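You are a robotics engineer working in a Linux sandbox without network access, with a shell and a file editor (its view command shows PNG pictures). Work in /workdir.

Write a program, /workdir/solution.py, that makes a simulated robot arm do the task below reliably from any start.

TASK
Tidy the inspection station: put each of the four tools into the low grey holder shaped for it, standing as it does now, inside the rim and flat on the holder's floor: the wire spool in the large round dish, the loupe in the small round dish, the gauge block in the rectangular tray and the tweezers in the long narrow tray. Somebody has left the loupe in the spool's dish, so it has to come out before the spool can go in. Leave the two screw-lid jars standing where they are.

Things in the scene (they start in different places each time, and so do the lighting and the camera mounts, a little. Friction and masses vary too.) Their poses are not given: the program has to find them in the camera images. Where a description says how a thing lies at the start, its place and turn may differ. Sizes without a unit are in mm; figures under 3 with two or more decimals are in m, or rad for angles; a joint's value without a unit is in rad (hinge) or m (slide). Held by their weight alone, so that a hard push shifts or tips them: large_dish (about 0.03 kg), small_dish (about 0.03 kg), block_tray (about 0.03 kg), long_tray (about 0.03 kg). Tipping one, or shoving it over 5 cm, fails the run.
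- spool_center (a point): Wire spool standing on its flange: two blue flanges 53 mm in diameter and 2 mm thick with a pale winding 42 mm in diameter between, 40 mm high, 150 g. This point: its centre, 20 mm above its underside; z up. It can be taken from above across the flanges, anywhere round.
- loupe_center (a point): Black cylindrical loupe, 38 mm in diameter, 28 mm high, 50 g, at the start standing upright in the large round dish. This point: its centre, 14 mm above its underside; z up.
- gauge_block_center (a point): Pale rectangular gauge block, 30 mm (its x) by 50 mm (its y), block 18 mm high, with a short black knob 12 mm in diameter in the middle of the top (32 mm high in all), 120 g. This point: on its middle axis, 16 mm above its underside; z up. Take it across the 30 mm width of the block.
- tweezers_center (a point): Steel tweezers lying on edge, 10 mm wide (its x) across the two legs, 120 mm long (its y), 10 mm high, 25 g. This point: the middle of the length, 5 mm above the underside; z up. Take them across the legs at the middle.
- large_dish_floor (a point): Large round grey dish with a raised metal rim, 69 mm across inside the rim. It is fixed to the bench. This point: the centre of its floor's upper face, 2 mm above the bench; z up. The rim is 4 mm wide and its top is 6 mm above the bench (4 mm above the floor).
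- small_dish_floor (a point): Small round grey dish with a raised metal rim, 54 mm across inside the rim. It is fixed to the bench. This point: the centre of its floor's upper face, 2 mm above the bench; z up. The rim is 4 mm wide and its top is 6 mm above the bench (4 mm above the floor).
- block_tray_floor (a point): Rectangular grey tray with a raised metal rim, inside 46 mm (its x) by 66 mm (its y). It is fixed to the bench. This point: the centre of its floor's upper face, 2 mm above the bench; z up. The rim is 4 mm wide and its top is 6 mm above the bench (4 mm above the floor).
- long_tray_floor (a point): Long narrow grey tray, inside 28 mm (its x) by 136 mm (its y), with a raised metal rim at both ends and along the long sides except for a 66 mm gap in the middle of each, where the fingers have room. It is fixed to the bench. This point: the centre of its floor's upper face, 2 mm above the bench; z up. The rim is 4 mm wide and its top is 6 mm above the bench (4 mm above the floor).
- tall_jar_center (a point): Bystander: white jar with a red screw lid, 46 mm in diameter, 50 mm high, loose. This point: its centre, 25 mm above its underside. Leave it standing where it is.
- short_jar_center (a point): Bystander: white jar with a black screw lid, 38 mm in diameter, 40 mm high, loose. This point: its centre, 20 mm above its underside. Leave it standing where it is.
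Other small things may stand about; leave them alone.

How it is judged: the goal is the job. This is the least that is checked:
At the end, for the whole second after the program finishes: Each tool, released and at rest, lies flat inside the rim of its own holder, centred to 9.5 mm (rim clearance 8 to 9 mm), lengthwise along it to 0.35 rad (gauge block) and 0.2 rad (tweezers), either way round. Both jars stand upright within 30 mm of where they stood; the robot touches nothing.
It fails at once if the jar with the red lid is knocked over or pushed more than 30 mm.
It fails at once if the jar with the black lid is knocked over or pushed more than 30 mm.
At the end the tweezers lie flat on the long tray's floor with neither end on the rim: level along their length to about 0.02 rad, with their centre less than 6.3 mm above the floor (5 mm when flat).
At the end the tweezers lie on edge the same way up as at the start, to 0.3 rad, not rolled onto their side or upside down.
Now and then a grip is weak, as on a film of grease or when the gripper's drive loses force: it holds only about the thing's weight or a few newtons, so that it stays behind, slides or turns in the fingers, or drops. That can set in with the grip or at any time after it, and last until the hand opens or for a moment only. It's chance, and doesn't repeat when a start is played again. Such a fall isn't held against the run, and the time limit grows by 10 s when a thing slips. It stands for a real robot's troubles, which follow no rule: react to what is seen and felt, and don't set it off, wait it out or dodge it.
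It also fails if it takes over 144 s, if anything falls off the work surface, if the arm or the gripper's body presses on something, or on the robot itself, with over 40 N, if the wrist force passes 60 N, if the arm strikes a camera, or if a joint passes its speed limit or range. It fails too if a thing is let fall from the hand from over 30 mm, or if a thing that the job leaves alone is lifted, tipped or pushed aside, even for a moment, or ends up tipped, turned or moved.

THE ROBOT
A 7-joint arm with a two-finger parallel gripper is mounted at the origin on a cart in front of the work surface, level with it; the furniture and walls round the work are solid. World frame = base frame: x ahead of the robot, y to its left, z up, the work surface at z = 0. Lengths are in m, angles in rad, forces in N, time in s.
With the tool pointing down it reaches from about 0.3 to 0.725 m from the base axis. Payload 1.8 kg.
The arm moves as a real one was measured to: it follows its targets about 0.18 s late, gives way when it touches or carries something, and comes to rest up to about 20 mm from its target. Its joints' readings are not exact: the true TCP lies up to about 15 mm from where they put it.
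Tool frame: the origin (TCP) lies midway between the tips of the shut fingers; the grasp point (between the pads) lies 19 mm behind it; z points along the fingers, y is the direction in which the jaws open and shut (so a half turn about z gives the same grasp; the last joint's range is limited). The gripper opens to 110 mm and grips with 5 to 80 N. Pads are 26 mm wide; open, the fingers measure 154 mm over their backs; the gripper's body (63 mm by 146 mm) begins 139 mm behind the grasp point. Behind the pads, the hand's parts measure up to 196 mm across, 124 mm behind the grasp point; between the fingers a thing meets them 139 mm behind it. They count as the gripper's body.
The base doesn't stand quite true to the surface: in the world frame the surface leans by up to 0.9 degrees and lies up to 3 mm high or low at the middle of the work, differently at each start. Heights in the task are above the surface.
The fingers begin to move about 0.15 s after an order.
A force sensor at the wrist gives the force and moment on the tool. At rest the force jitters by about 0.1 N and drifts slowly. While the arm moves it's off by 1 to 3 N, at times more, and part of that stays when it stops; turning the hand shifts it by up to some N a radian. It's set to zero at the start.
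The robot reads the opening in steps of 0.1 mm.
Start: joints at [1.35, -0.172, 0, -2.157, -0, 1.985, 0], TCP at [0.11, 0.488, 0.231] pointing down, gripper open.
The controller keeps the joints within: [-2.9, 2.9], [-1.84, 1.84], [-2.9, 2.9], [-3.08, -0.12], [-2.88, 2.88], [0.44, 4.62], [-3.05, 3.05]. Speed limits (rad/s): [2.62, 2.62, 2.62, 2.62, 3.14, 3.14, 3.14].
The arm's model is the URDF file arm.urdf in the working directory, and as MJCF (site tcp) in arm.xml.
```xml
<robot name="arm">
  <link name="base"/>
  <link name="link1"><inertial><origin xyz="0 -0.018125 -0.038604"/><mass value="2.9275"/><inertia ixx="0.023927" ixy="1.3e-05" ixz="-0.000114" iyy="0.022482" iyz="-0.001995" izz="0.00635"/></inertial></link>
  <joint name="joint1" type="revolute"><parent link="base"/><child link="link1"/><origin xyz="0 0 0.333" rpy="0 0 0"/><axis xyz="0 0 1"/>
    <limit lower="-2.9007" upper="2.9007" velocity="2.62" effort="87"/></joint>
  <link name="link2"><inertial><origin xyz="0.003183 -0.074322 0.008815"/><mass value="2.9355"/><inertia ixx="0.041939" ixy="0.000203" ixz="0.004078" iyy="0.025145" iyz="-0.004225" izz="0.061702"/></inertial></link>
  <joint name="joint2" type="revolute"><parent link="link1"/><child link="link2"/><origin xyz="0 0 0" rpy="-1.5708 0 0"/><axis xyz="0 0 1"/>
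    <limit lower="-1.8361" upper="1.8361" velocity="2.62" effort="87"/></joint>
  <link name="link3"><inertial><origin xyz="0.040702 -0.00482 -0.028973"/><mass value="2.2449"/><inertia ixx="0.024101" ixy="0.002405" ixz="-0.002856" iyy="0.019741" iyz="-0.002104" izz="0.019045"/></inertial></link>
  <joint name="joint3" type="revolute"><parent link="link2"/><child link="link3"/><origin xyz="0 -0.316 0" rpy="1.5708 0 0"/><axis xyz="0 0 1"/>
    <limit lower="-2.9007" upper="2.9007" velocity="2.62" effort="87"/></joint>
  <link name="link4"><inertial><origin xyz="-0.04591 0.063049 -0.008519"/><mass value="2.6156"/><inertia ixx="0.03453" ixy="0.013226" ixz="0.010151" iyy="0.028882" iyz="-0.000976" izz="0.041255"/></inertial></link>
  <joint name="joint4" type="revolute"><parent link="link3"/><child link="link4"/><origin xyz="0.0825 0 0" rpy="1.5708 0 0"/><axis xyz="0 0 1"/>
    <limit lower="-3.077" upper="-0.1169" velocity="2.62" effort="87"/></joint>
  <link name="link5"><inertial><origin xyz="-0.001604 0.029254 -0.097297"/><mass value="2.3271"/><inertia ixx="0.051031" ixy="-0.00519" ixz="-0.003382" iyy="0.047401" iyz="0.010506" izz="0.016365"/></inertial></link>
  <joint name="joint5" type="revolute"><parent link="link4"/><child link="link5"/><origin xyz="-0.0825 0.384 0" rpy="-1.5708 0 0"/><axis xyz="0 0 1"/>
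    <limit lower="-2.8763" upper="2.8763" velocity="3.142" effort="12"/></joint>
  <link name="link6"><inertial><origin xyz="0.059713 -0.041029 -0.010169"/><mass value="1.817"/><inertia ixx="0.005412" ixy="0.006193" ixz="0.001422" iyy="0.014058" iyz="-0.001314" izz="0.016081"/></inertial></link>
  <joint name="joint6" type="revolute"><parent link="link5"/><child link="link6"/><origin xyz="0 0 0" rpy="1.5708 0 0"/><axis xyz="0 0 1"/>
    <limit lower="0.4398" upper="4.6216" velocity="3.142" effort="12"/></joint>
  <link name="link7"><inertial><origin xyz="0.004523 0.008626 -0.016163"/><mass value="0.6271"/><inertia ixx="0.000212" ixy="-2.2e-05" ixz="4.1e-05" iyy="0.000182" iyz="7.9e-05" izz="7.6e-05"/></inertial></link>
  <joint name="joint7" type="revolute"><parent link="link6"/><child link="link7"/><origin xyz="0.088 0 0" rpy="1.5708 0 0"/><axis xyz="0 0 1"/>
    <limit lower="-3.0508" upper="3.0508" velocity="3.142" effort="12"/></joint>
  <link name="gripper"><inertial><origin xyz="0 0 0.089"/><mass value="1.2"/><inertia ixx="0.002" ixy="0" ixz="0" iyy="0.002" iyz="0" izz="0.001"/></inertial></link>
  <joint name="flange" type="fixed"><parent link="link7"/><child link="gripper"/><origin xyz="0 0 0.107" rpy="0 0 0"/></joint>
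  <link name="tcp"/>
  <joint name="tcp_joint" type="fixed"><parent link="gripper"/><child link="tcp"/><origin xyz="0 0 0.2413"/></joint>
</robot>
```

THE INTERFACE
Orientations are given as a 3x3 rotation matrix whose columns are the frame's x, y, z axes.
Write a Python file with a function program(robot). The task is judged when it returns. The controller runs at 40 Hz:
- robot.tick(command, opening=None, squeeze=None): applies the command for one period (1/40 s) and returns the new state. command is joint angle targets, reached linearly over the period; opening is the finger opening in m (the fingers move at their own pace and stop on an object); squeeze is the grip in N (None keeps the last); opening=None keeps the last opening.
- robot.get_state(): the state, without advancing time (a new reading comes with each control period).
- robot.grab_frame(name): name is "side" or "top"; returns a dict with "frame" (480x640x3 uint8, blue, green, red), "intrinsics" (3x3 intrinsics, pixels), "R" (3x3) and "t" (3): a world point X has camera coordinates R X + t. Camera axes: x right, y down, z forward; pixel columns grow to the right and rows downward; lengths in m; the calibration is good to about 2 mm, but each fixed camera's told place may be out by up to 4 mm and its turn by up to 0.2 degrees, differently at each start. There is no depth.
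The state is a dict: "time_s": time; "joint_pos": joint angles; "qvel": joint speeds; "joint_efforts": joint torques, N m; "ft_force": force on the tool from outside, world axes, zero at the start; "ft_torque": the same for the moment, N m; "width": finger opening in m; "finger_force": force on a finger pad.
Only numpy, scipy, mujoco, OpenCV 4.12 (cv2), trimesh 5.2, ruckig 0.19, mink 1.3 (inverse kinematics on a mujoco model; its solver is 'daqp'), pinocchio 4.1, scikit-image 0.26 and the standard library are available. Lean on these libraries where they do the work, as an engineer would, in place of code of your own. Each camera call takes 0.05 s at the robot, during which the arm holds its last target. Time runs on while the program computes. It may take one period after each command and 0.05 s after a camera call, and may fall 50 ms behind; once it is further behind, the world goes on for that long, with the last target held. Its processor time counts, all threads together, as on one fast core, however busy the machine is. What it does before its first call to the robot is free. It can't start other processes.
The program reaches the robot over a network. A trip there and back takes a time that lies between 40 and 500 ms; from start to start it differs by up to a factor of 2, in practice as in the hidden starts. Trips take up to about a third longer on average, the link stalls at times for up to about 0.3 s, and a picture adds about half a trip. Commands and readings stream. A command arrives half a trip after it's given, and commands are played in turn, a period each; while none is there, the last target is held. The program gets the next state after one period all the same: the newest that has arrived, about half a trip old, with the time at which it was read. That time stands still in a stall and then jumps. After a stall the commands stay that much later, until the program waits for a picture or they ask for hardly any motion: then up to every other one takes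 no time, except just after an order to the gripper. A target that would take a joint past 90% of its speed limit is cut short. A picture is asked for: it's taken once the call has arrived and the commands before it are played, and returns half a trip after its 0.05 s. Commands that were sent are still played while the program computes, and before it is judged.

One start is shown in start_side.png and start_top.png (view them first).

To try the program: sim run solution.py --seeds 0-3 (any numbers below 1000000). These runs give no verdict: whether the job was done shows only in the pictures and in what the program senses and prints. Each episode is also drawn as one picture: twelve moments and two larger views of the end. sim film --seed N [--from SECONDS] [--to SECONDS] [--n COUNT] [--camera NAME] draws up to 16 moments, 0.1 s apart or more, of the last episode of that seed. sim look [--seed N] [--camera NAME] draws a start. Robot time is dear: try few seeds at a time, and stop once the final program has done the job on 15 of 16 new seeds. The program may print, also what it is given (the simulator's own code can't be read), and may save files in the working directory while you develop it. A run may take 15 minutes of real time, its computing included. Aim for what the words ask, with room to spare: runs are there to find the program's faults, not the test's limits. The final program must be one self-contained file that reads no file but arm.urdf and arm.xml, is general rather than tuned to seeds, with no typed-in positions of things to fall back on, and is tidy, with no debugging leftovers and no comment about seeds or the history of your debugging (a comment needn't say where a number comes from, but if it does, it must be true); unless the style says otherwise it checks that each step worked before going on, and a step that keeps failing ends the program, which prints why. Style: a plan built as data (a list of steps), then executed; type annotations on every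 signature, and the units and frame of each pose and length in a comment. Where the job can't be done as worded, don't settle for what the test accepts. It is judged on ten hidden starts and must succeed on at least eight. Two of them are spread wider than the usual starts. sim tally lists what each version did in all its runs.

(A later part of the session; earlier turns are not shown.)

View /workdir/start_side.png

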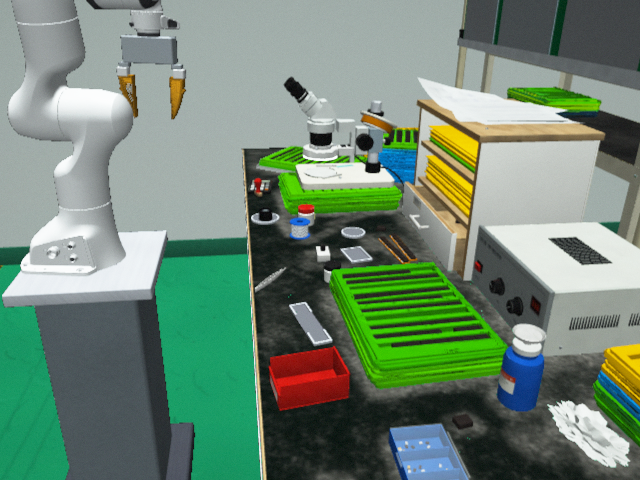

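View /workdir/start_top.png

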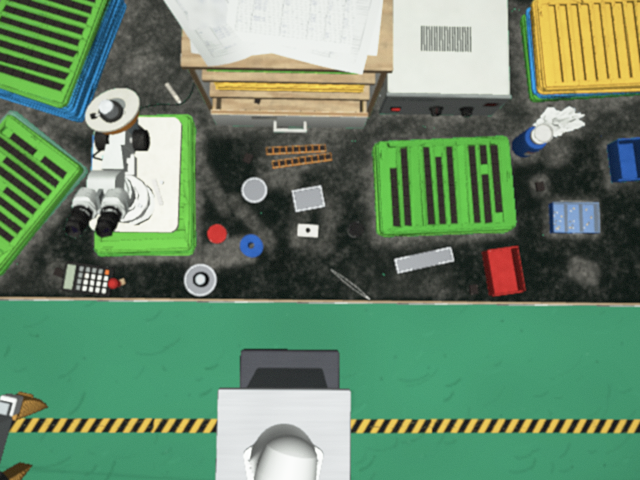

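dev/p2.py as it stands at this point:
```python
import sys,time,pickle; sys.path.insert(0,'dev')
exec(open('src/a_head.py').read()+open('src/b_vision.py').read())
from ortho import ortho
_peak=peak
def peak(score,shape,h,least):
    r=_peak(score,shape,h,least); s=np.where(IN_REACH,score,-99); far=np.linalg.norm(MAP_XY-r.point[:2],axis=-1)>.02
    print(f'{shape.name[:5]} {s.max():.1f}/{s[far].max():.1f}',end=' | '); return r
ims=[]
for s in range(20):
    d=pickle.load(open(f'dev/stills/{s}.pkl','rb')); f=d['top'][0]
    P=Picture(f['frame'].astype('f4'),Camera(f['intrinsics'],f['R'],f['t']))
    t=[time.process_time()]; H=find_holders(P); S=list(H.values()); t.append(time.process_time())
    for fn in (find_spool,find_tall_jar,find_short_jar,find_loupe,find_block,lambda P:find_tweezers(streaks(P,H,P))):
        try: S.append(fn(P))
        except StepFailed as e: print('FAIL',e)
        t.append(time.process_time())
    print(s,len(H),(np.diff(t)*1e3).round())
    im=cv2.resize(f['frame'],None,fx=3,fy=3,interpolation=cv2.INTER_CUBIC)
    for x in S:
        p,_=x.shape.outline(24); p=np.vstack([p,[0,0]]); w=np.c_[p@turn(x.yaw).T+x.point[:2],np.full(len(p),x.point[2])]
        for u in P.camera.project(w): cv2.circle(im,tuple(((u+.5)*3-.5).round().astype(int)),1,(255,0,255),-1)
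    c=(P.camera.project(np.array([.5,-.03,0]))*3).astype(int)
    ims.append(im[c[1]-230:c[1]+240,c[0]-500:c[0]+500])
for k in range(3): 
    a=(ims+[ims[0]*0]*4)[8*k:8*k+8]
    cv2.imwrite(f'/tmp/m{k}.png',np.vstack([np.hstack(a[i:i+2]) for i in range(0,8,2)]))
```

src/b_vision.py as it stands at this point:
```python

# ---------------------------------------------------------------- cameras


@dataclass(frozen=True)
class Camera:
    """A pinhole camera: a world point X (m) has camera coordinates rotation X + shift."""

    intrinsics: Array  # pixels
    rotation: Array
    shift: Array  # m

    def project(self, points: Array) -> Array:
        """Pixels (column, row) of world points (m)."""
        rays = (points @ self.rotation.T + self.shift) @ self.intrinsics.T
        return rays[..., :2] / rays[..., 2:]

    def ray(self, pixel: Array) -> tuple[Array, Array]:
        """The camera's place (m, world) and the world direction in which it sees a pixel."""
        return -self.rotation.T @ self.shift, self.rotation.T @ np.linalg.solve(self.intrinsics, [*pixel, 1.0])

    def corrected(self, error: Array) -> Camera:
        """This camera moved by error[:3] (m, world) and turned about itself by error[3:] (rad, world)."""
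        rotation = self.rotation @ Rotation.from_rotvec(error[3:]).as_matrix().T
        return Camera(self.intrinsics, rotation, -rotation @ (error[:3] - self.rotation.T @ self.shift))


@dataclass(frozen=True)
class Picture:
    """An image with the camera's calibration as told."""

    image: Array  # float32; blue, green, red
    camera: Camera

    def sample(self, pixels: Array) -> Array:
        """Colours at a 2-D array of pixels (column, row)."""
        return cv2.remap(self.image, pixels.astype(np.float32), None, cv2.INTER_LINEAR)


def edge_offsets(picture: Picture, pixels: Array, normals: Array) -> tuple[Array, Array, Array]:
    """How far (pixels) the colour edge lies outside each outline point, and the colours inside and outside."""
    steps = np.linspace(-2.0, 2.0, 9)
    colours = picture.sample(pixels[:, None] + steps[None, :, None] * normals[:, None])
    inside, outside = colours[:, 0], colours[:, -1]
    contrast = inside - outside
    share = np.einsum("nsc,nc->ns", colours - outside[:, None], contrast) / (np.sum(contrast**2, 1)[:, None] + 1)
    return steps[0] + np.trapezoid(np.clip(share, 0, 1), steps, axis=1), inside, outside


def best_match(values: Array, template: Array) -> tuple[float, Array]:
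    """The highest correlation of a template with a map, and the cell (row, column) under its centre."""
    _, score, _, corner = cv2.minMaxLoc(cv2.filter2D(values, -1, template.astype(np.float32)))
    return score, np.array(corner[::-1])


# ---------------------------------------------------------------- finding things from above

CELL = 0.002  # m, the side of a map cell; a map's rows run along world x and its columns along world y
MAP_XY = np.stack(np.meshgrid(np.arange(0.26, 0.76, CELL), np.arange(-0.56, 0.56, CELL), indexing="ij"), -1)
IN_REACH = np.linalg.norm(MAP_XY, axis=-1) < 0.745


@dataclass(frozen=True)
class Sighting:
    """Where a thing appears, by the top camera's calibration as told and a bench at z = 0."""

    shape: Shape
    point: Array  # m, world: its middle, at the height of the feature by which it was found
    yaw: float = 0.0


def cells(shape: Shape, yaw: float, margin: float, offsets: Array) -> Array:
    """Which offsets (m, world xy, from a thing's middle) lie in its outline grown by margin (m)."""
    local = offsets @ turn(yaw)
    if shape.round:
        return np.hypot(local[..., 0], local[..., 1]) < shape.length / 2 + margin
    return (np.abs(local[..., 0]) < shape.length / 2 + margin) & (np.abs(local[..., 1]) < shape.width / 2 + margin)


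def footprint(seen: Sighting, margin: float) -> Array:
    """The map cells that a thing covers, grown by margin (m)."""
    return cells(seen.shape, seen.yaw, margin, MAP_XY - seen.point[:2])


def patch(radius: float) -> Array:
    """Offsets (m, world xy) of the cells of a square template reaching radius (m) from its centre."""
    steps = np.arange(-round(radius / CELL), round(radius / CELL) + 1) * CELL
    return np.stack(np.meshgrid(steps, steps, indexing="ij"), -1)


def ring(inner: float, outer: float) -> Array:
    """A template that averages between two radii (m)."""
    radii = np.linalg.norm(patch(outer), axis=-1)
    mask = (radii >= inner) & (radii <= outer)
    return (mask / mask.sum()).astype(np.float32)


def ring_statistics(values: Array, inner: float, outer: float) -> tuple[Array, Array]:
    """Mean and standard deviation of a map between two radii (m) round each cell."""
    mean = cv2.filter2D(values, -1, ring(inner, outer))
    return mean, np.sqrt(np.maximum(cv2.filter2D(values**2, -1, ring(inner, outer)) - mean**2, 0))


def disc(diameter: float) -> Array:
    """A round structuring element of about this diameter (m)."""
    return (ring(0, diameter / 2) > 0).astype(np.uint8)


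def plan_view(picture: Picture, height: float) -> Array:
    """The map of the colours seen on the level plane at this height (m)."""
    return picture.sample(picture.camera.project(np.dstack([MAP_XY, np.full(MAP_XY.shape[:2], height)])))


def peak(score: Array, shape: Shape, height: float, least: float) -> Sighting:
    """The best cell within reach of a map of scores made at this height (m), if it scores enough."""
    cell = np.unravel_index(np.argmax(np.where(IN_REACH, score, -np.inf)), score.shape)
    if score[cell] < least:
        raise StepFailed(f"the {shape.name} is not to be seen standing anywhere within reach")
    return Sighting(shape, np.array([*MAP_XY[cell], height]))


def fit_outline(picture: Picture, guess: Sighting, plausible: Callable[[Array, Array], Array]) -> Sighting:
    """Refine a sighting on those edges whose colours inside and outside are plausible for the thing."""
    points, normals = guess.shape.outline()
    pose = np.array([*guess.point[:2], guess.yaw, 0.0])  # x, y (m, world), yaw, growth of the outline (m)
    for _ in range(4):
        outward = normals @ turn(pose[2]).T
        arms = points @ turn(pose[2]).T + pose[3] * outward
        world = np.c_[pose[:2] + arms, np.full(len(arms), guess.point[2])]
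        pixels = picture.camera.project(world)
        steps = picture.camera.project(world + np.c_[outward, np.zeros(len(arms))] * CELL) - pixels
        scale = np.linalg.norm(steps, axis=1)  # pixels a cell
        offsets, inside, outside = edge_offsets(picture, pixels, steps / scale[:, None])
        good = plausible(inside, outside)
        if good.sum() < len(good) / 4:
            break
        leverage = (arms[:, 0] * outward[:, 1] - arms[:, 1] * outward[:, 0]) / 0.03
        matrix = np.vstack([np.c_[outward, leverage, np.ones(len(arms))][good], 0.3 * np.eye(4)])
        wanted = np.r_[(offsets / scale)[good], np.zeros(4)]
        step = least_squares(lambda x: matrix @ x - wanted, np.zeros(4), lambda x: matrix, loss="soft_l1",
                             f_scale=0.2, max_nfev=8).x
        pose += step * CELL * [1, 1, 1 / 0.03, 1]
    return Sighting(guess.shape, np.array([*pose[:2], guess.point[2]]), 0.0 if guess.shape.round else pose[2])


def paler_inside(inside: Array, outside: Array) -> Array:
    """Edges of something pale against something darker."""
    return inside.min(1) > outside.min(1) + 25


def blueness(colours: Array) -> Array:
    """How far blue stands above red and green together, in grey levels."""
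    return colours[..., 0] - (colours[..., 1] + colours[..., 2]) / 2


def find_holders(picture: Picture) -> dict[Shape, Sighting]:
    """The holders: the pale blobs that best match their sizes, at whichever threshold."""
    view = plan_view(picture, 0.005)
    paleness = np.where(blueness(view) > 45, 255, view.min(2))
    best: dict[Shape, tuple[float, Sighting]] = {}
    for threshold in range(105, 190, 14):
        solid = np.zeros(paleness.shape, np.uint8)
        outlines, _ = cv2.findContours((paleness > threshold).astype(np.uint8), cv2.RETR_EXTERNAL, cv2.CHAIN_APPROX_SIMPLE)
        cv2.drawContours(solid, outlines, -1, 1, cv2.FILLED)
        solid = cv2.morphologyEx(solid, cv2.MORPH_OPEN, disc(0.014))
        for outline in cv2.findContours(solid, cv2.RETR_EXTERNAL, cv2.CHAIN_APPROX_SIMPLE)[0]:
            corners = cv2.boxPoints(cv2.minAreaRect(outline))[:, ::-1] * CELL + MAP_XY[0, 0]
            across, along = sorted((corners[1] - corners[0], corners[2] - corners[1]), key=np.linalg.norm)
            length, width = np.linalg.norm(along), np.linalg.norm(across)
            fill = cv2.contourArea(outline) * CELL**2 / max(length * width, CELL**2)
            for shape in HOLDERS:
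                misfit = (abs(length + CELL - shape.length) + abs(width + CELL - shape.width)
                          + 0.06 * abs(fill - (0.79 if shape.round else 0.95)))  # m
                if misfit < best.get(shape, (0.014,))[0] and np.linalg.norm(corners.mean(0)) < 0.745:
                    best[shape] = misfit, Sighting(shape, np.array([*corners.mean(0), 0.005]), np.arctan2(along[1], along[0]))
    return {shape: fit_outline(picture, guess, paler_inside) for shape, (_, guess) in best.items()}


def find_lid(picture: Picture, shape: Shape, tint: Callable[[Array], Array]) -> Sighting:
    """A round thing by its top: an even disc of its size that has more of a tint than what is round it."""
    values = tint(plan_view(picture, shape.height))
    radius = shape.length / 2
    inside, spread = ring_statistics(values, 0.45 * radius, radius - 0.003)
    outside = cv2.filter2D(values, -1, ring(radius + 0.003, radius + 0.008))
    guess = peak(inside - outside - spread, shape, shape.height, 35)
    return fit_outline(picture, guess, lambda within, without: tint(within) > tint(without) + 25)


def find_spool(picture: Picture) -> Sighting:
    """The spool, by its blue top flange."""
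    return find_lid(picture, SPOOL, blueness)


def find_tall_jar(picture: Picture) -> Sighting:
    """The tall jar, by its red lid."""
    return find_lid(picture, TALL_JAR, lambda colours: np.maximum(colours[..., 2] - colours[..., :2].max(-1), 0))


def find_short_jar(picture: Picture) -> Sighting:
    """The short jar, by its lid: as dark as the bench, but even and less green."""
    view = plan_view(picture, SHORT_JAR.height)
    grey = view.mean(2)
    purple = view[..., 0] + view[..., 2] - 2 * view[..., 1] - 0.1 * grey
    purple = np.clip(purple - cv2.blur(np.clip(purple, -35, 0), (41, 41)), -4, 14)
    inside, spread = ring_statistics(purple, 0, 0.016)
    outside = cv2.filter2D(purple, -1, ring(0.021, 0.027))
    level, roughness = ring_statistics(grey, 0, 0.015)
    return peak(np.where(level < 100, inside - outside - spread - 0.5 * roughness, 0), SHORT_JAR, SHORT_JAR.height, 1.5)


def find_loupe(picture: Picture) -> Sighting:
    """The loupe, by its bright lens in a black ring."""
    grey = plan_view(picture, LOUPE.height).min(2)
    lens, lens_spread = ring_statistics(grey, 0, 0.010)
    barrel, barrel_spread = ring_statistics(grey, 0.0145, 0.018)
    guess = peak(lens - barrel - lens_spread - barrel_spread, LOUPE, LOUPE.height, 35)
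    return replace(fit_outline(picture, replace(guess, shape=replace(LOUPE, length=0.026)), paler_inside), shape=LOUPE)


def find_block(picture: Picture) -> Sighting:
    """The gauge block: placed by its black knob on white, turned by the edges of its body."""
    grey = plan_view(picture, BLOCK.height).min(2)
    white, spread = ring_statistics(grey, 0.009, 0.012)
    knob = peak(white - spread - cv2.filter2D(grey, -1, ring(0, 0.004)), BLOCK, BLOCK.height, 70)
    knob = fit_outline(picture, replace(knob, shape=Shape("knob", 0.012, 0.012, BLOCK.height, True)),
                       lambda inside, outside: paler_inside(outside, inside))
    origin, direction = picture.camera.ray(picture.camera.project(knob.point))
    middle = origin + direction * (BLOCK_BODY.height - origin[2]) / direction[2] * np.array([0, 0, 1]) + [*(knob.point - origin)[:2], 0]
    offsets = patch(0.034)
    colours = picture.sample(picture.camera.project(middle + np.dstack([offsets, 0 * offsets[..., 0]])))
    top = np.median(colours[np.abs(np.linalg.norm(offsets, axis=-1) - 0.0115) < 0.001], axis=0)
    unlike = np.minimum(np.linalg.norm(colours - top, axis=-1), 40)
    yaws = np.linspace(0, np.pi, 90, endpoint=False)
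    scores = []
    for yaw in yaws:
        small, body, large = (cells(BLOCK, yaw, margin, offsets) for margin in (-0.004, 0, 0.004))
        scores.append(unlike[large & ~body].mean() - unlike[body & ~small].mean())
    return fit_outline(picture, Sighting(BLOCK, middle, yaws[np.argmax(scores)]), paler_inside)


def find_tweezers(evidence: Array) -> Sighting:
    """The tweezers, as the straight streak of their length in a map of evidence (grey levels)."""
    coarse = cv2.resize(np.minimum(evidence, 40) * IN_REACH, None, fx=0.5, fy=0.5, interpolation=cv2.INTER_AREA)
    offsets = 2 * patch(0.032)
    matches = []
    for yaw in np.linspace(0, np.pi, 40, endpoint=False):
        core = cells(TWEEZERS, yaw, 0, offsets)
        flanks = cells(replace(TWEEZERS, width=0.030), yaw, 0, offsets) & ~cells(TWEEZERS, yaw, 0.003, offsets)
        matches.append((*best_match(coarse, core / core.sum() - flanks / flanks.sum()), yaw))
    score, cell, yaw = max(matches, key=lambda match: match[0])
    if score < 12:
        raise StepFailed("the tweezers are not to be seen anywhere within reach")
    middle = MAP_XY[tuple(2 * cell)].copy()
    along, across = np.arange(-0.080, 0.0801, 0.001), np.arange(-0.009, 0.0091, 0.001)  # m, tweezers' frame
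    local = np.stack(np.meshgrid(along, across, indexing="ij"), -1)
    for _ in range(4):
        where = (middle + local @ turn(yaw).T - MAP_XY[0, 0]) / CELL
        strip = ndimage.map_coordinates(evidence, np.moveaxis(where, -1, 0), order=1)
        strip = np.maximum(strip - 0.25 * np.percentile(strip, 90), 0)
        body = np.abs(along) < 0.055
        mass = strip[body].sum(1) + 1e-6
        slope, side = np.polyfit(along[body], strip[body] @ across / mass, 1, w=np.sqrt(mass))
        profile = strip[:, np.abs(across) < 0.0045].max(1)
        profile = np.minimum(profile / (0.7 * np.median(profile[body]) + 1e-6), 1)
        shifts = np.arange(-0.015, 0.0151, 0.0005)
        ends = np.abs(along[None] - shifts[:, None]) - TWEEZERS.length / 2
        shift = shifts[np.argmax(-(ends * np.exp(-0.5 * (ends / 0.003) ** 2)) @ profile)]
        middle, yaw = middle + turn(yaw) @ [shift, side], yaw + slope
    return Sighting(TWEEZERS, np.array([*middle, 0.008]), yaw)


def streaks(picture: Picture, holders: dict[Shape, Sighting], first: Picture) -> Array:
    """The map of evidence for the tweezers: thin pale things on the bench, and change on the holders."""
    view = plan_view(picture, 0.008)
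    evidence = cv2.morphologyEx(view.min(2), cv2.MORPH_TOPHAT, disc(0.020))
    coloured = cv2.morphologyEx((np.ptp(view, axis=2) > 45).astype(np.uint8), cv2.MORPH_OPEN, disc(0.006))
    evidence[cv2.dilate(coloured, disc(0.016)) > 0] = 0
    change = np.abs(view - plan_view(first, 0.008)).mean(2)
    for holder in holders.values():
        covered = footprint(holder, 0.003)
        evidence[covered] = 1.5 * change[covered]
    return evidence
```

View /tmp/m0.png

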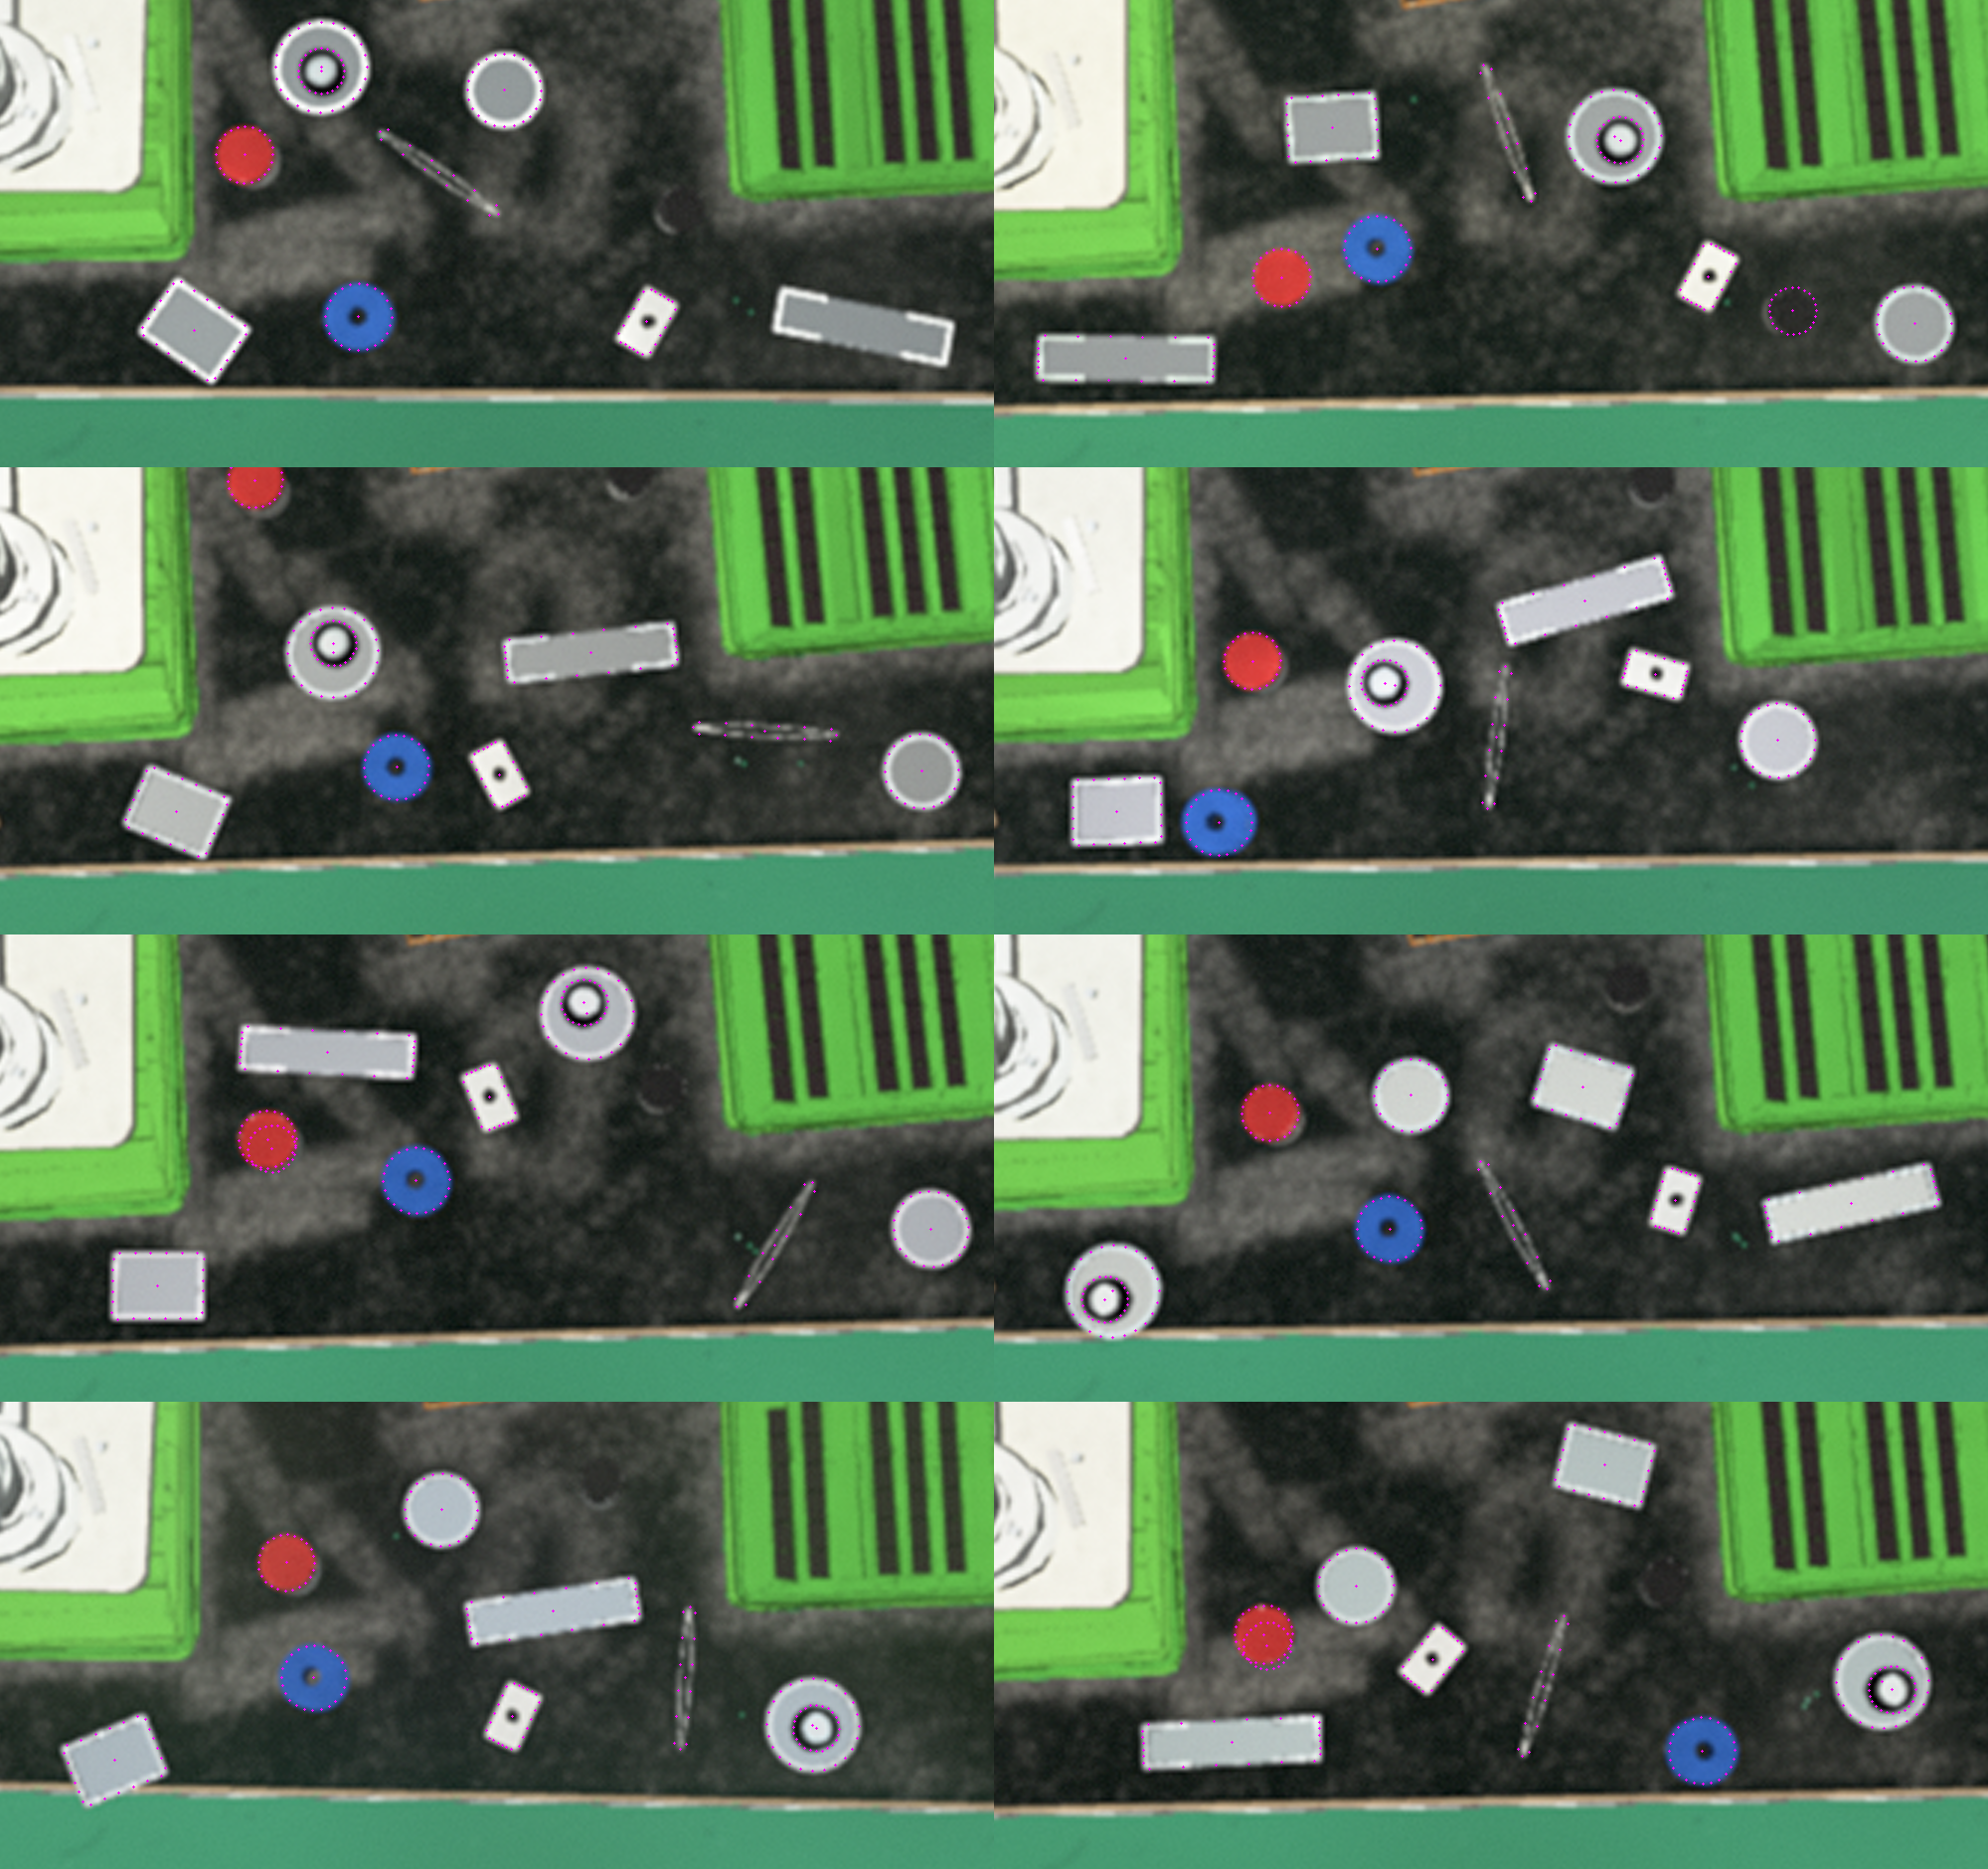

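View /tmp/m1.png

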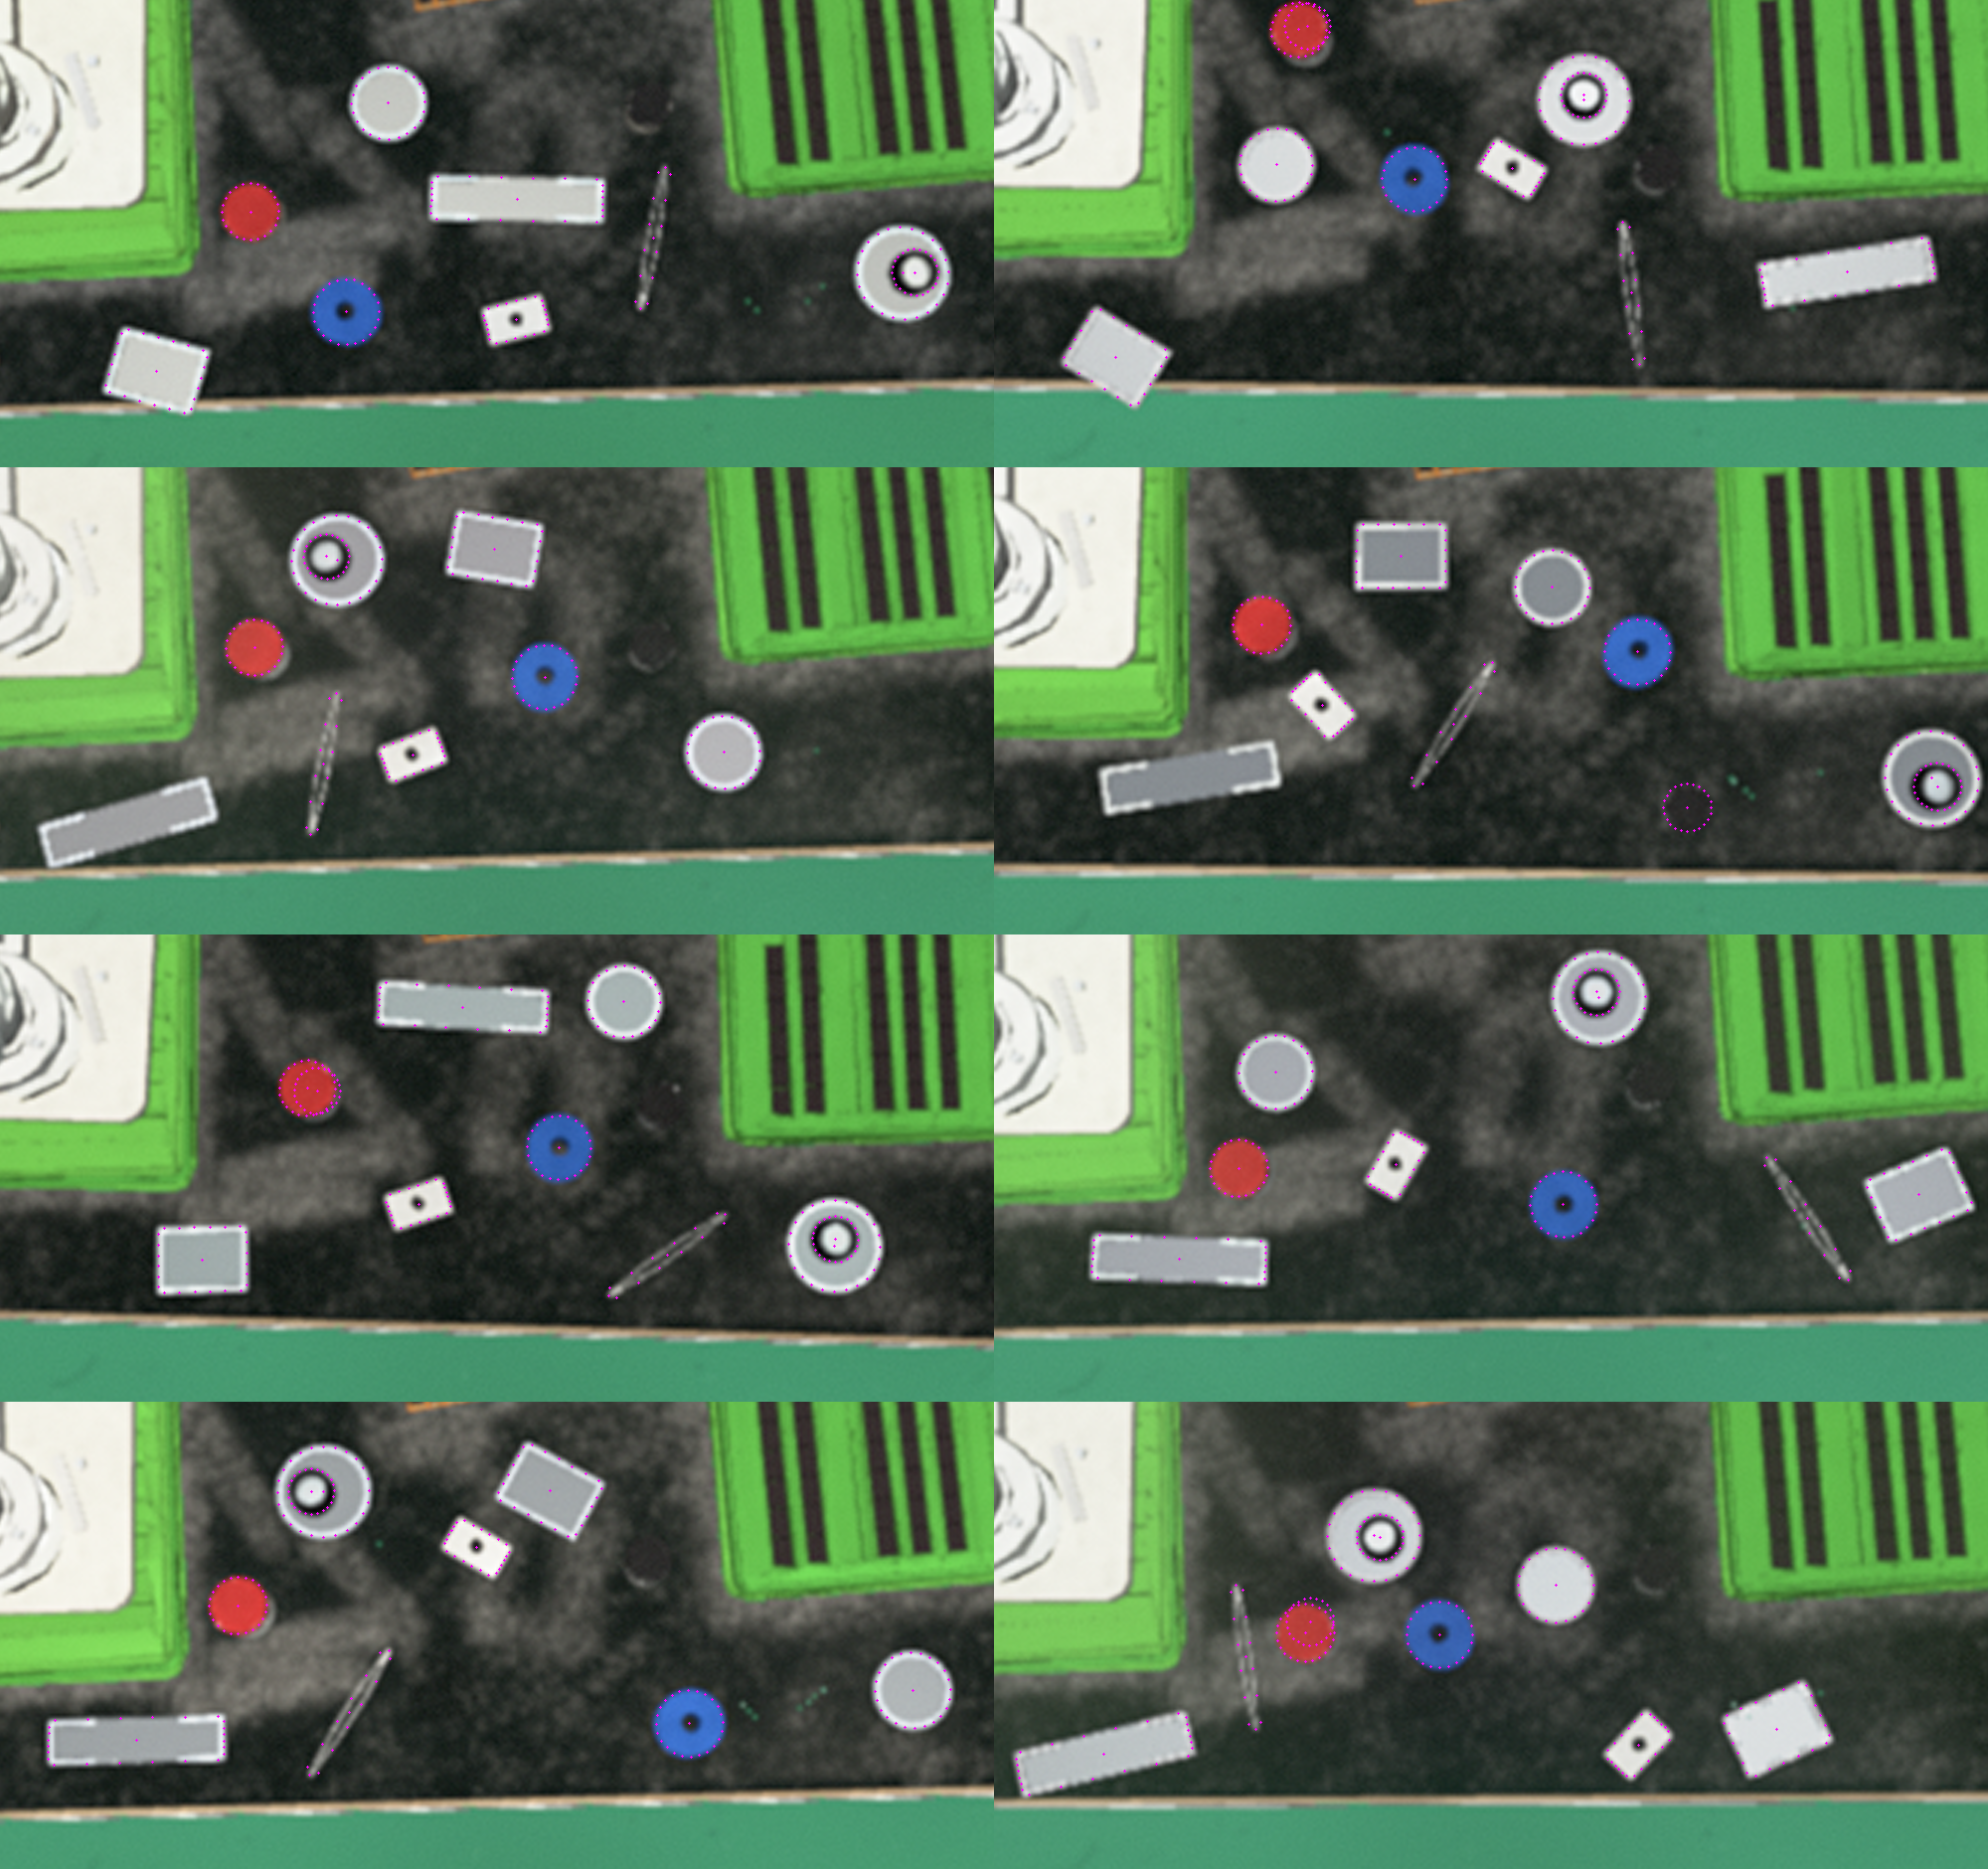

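```bash
cd /workdir; python - <<'E'
s=open('src/b_vision.py').read()
s=s.replace('''    return picture.sample(picture.camera.project(np.dstack([MAP_XY, np.full(MAP_XY.shape[:2], height)])))
''','''    camera = picture.camera
    cell_to_world = np.array([[0, CELL, MAP_XY[0, 0, 0]], [CELL, 0, MAP_XY[0, 0, 1]], [0, 0, height], [0, 0, 1]])
    homography = camera.intrinsics @ np.c_[camera.rotation, camera.shift] @ cell_to_world
    return cv2.warpPerspective(picture.image, homography, MAP_XY.shape[1::-1], flags=cv2.INTER_LINEAR | cv2.WARP_INVERSE_MAP)
''')
a=s.index('    view = plan_view(picture, SHORT_JAR.height)'); b=s.index('def find_loupe')
s=s[:a]+'''    view = plan_view(picture, SHORT_JAR.height)
    grey = view.mean(2)
    bench = ((grey < 115) & (np.ptp(view, axis=2) < 28)).astype(np.float32)
    purple = view[..., 0] + view[..., 2] - 2 * view[..., 1] - 0.1 * grey
    inside, spread = ring_statistics(purple, 0, 0.016)
    around = cv2.filter2D(bench, -1, ring(0.021, 0.029))
    outside = cv2.filter2D(purple * bench, -1, ring(0.021, 0.029)) / np.maximum(around, 0.01)
    roughness = ring_statistics(grey, 0, 0.015)[1]
    on_bench = (cv2.filter2D(bench, -1, ring(0, 0.016)) > 0.95) & (around > 0.5)
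    return peak(np.where(on_bench, inside - outside - spread - 0.5 * roughness, 0), SHORT_JAR, SHORT_JAR.height, 1.5)


'''+s[b:]
s=s.replace("                if misfit < best","                if shape==LONG_TRAY and DBG and abs(length-.144)<.02: print(threshold,round(length,4),round(width,4),round(fill,2),round(misfit,4))\n                if misfit < best")
open('src/b_vision.py','w').write(s)
E
sed -i 's/^for s in range(20):/for s in range(20):\n    DBG=s in(0,10,11,1)/' dev/p2.py; python dev/p2.py
```

```text
105 0.1483 0.0404 0.89 0.0165
119 0.1476 0.0397 0.87 0.0159
133 0.1468 0.0393 0.84 0.0168
161 0.1631 0.1181 0.52 0.1312
spool 104.7/27.1 | red-l 133.5/40.5 | black 5.4/0.7 | loupe 103.3/60.2 | gauge 151.8/51.2 | 0 3 [ 29.  39.  50. 100.  53.  66. 149.]
105 0.1464 0.039 0.92 0.0111
119 0.1463 0.0385 0.91 0.0112
133 0.1444 0.0382 0.88 0.0108
147 0.1445 0.037 0.87 0.0102
spool 110.8/26.8 | red-l 143.5/48.5 | black 5.8/0.9 | loupe 113.4/46.4 | gauge 161.7/53.8 | 1 4 [ 43.  42.  37.  83.  52.  59. 201.]
spool 105.5/29.0 | red-l 137.1/38.6 | black 5.9/0.8 | loupe 107.2/43.7 | gauge 157.6/55.8 | 2 4 [ 49.  49.  57. 107.  51.  59. 181.]
spool 103.5/28.5 | red-l 139.1/45.9 | black 6.0/0.5 | loupe 110.3/41.5 | gauge 152.1/52.7 | 3 4 [ 49.  49.  37.  75.  44.  63. 195.]
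spool 100.1/29.1 | red-l 130.0/42.9 | black 5.3/0.1 | loupe 118.6/35.7 | gauge 155.5/54.2 | 4 4 [ 47.  52.  57. 107.  49.  61. 190.]
spool 100.8/29.6 | red-l 126.1/41.7 | black 5.7/0.0 | loupe 116.9/49.7 | gauge 151.0/59.3 | 5 4 [ 49.  53.  55. 106.  56.  60. 144.]
spool 95.1/27.0 | red-l 118.3/39.6 | black 3.3/0.5 | loupe 107.8/30.3 | gauge 139.5/50.5 | 6 4 [ 45.  47.  55. 104.  44.  48. 131.]
spool 98.5/28.9 | red-l 129.2/44.7 | black 5.0/0.5 | loupe 114.1/56.9 | gauge 151.5/51.8 | 7 4 [ 28.  34.  40.  72.  33.  41. 133.]
spool 102.7/28.8 | red-l 128.9/40.9 | black 4.5/0.2 | loupe 112.9/41.9 | gauge 150.7/52.5 | 8 4 [ 28.  34.  37.  79.  33.  44. 130.]
spool 95.9/29.8 | red-l 127.3/42.1 | black 5.5/1.2 | loupe 113.0/30.2 | gauge 155.3/57.8 | 9 4 [ 29.  39.  44.  78.  36.  44. 133.]
105 0.1499 0.0432 0.85 0.0233
119 0.1486 0.04 0.87 0.0172
133 0.1475 0.039 0.87 0.0152
147 0.1467 0.0385 0.85 0.0154
spool 104.6/24.0 | red-l 123.3/42.8 | black 4.9/1.3 | loupe 111.1/51.0 | gauge 147.7/53.0 | 10 3 [ 25.  34.  39.  73.  34.  41. 148.]
105 0.1488 0.0415 0.87 0.0192
119 0.1464 0.0402 0.86 0.0159
133 0.1461 0.0392 0.82 0.017
spool 103.0/29.8 | red-l 135.3/39.4 | black 6.0/0.6 | loupe 103.9/30.2 | gauge 164.6/51.5 | 11 3 [ 30.  37.  39.  88.  49.  62. 176.]
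spool 100.4/27.3 | red-l 127.9/41.8 | black 4.8/0.3 | loupe 110.0/36.8 | gauge 146.3/51.8 | 12 4 [ 45.  42.  51.  98.  48.  56. 182.]
spool 100.8/26.9 | red-l 118.6/42.5 | black 4.0/0.8 | loupe 108.6/31.8 | gauge 149.4/45.7 | 13 4 [ 45.  45.  50.  96.  47.  55. 165.]
spool 113.6/27.3 | red-l 142.5/46.7 | black 6.8/0.4 | loupe 110.6/32.5 | gauge 160.4/49.5 | 14 4 [ 28.  33.  40.  79.  35.  41. 136.]
spool 93.9/25.7 | red-l 116.6/41.5 | black 3.6/1.4 | loupe 110.3/28.9 | gauge 147.3/49.0 | 15 4 [ 30.  37.  49. 106.  54.  69. 195.]
spool 100.9/29.2 | red-l 128.1/42.7 | black 5.7/1.3 | loupe 117.4/43.0 | gauge 158.9/49.3 | 16 4 [ 45.  47.  56. 106.  50.  62. 195.]
spool 99.4/27.0 | red-l 114.1/41.7 | black 4.0/0.4 | loupe 107.9/49.9 | gauge 150.9/51.8 | 17 4 [ 46.  53.  61. 110.  56.  65. 189.]
spool 110.6/26.4 | red-l 138.0/45.8 | black 6.0/1.1 | loupe 119.7/35.0 | gauge 157.0/52.2 | 18 4 [ 50.  50.  61. 100.  46.  66. 188.]
spool 99.3/25.4 | red-l 120.1/43.6 | black 5.2/2.0 | loupe 108.0/30.8 | gauge 158.8/48.2 | 19 4 [ 44.  41.  46.  77.  39.  46. 139.]
```

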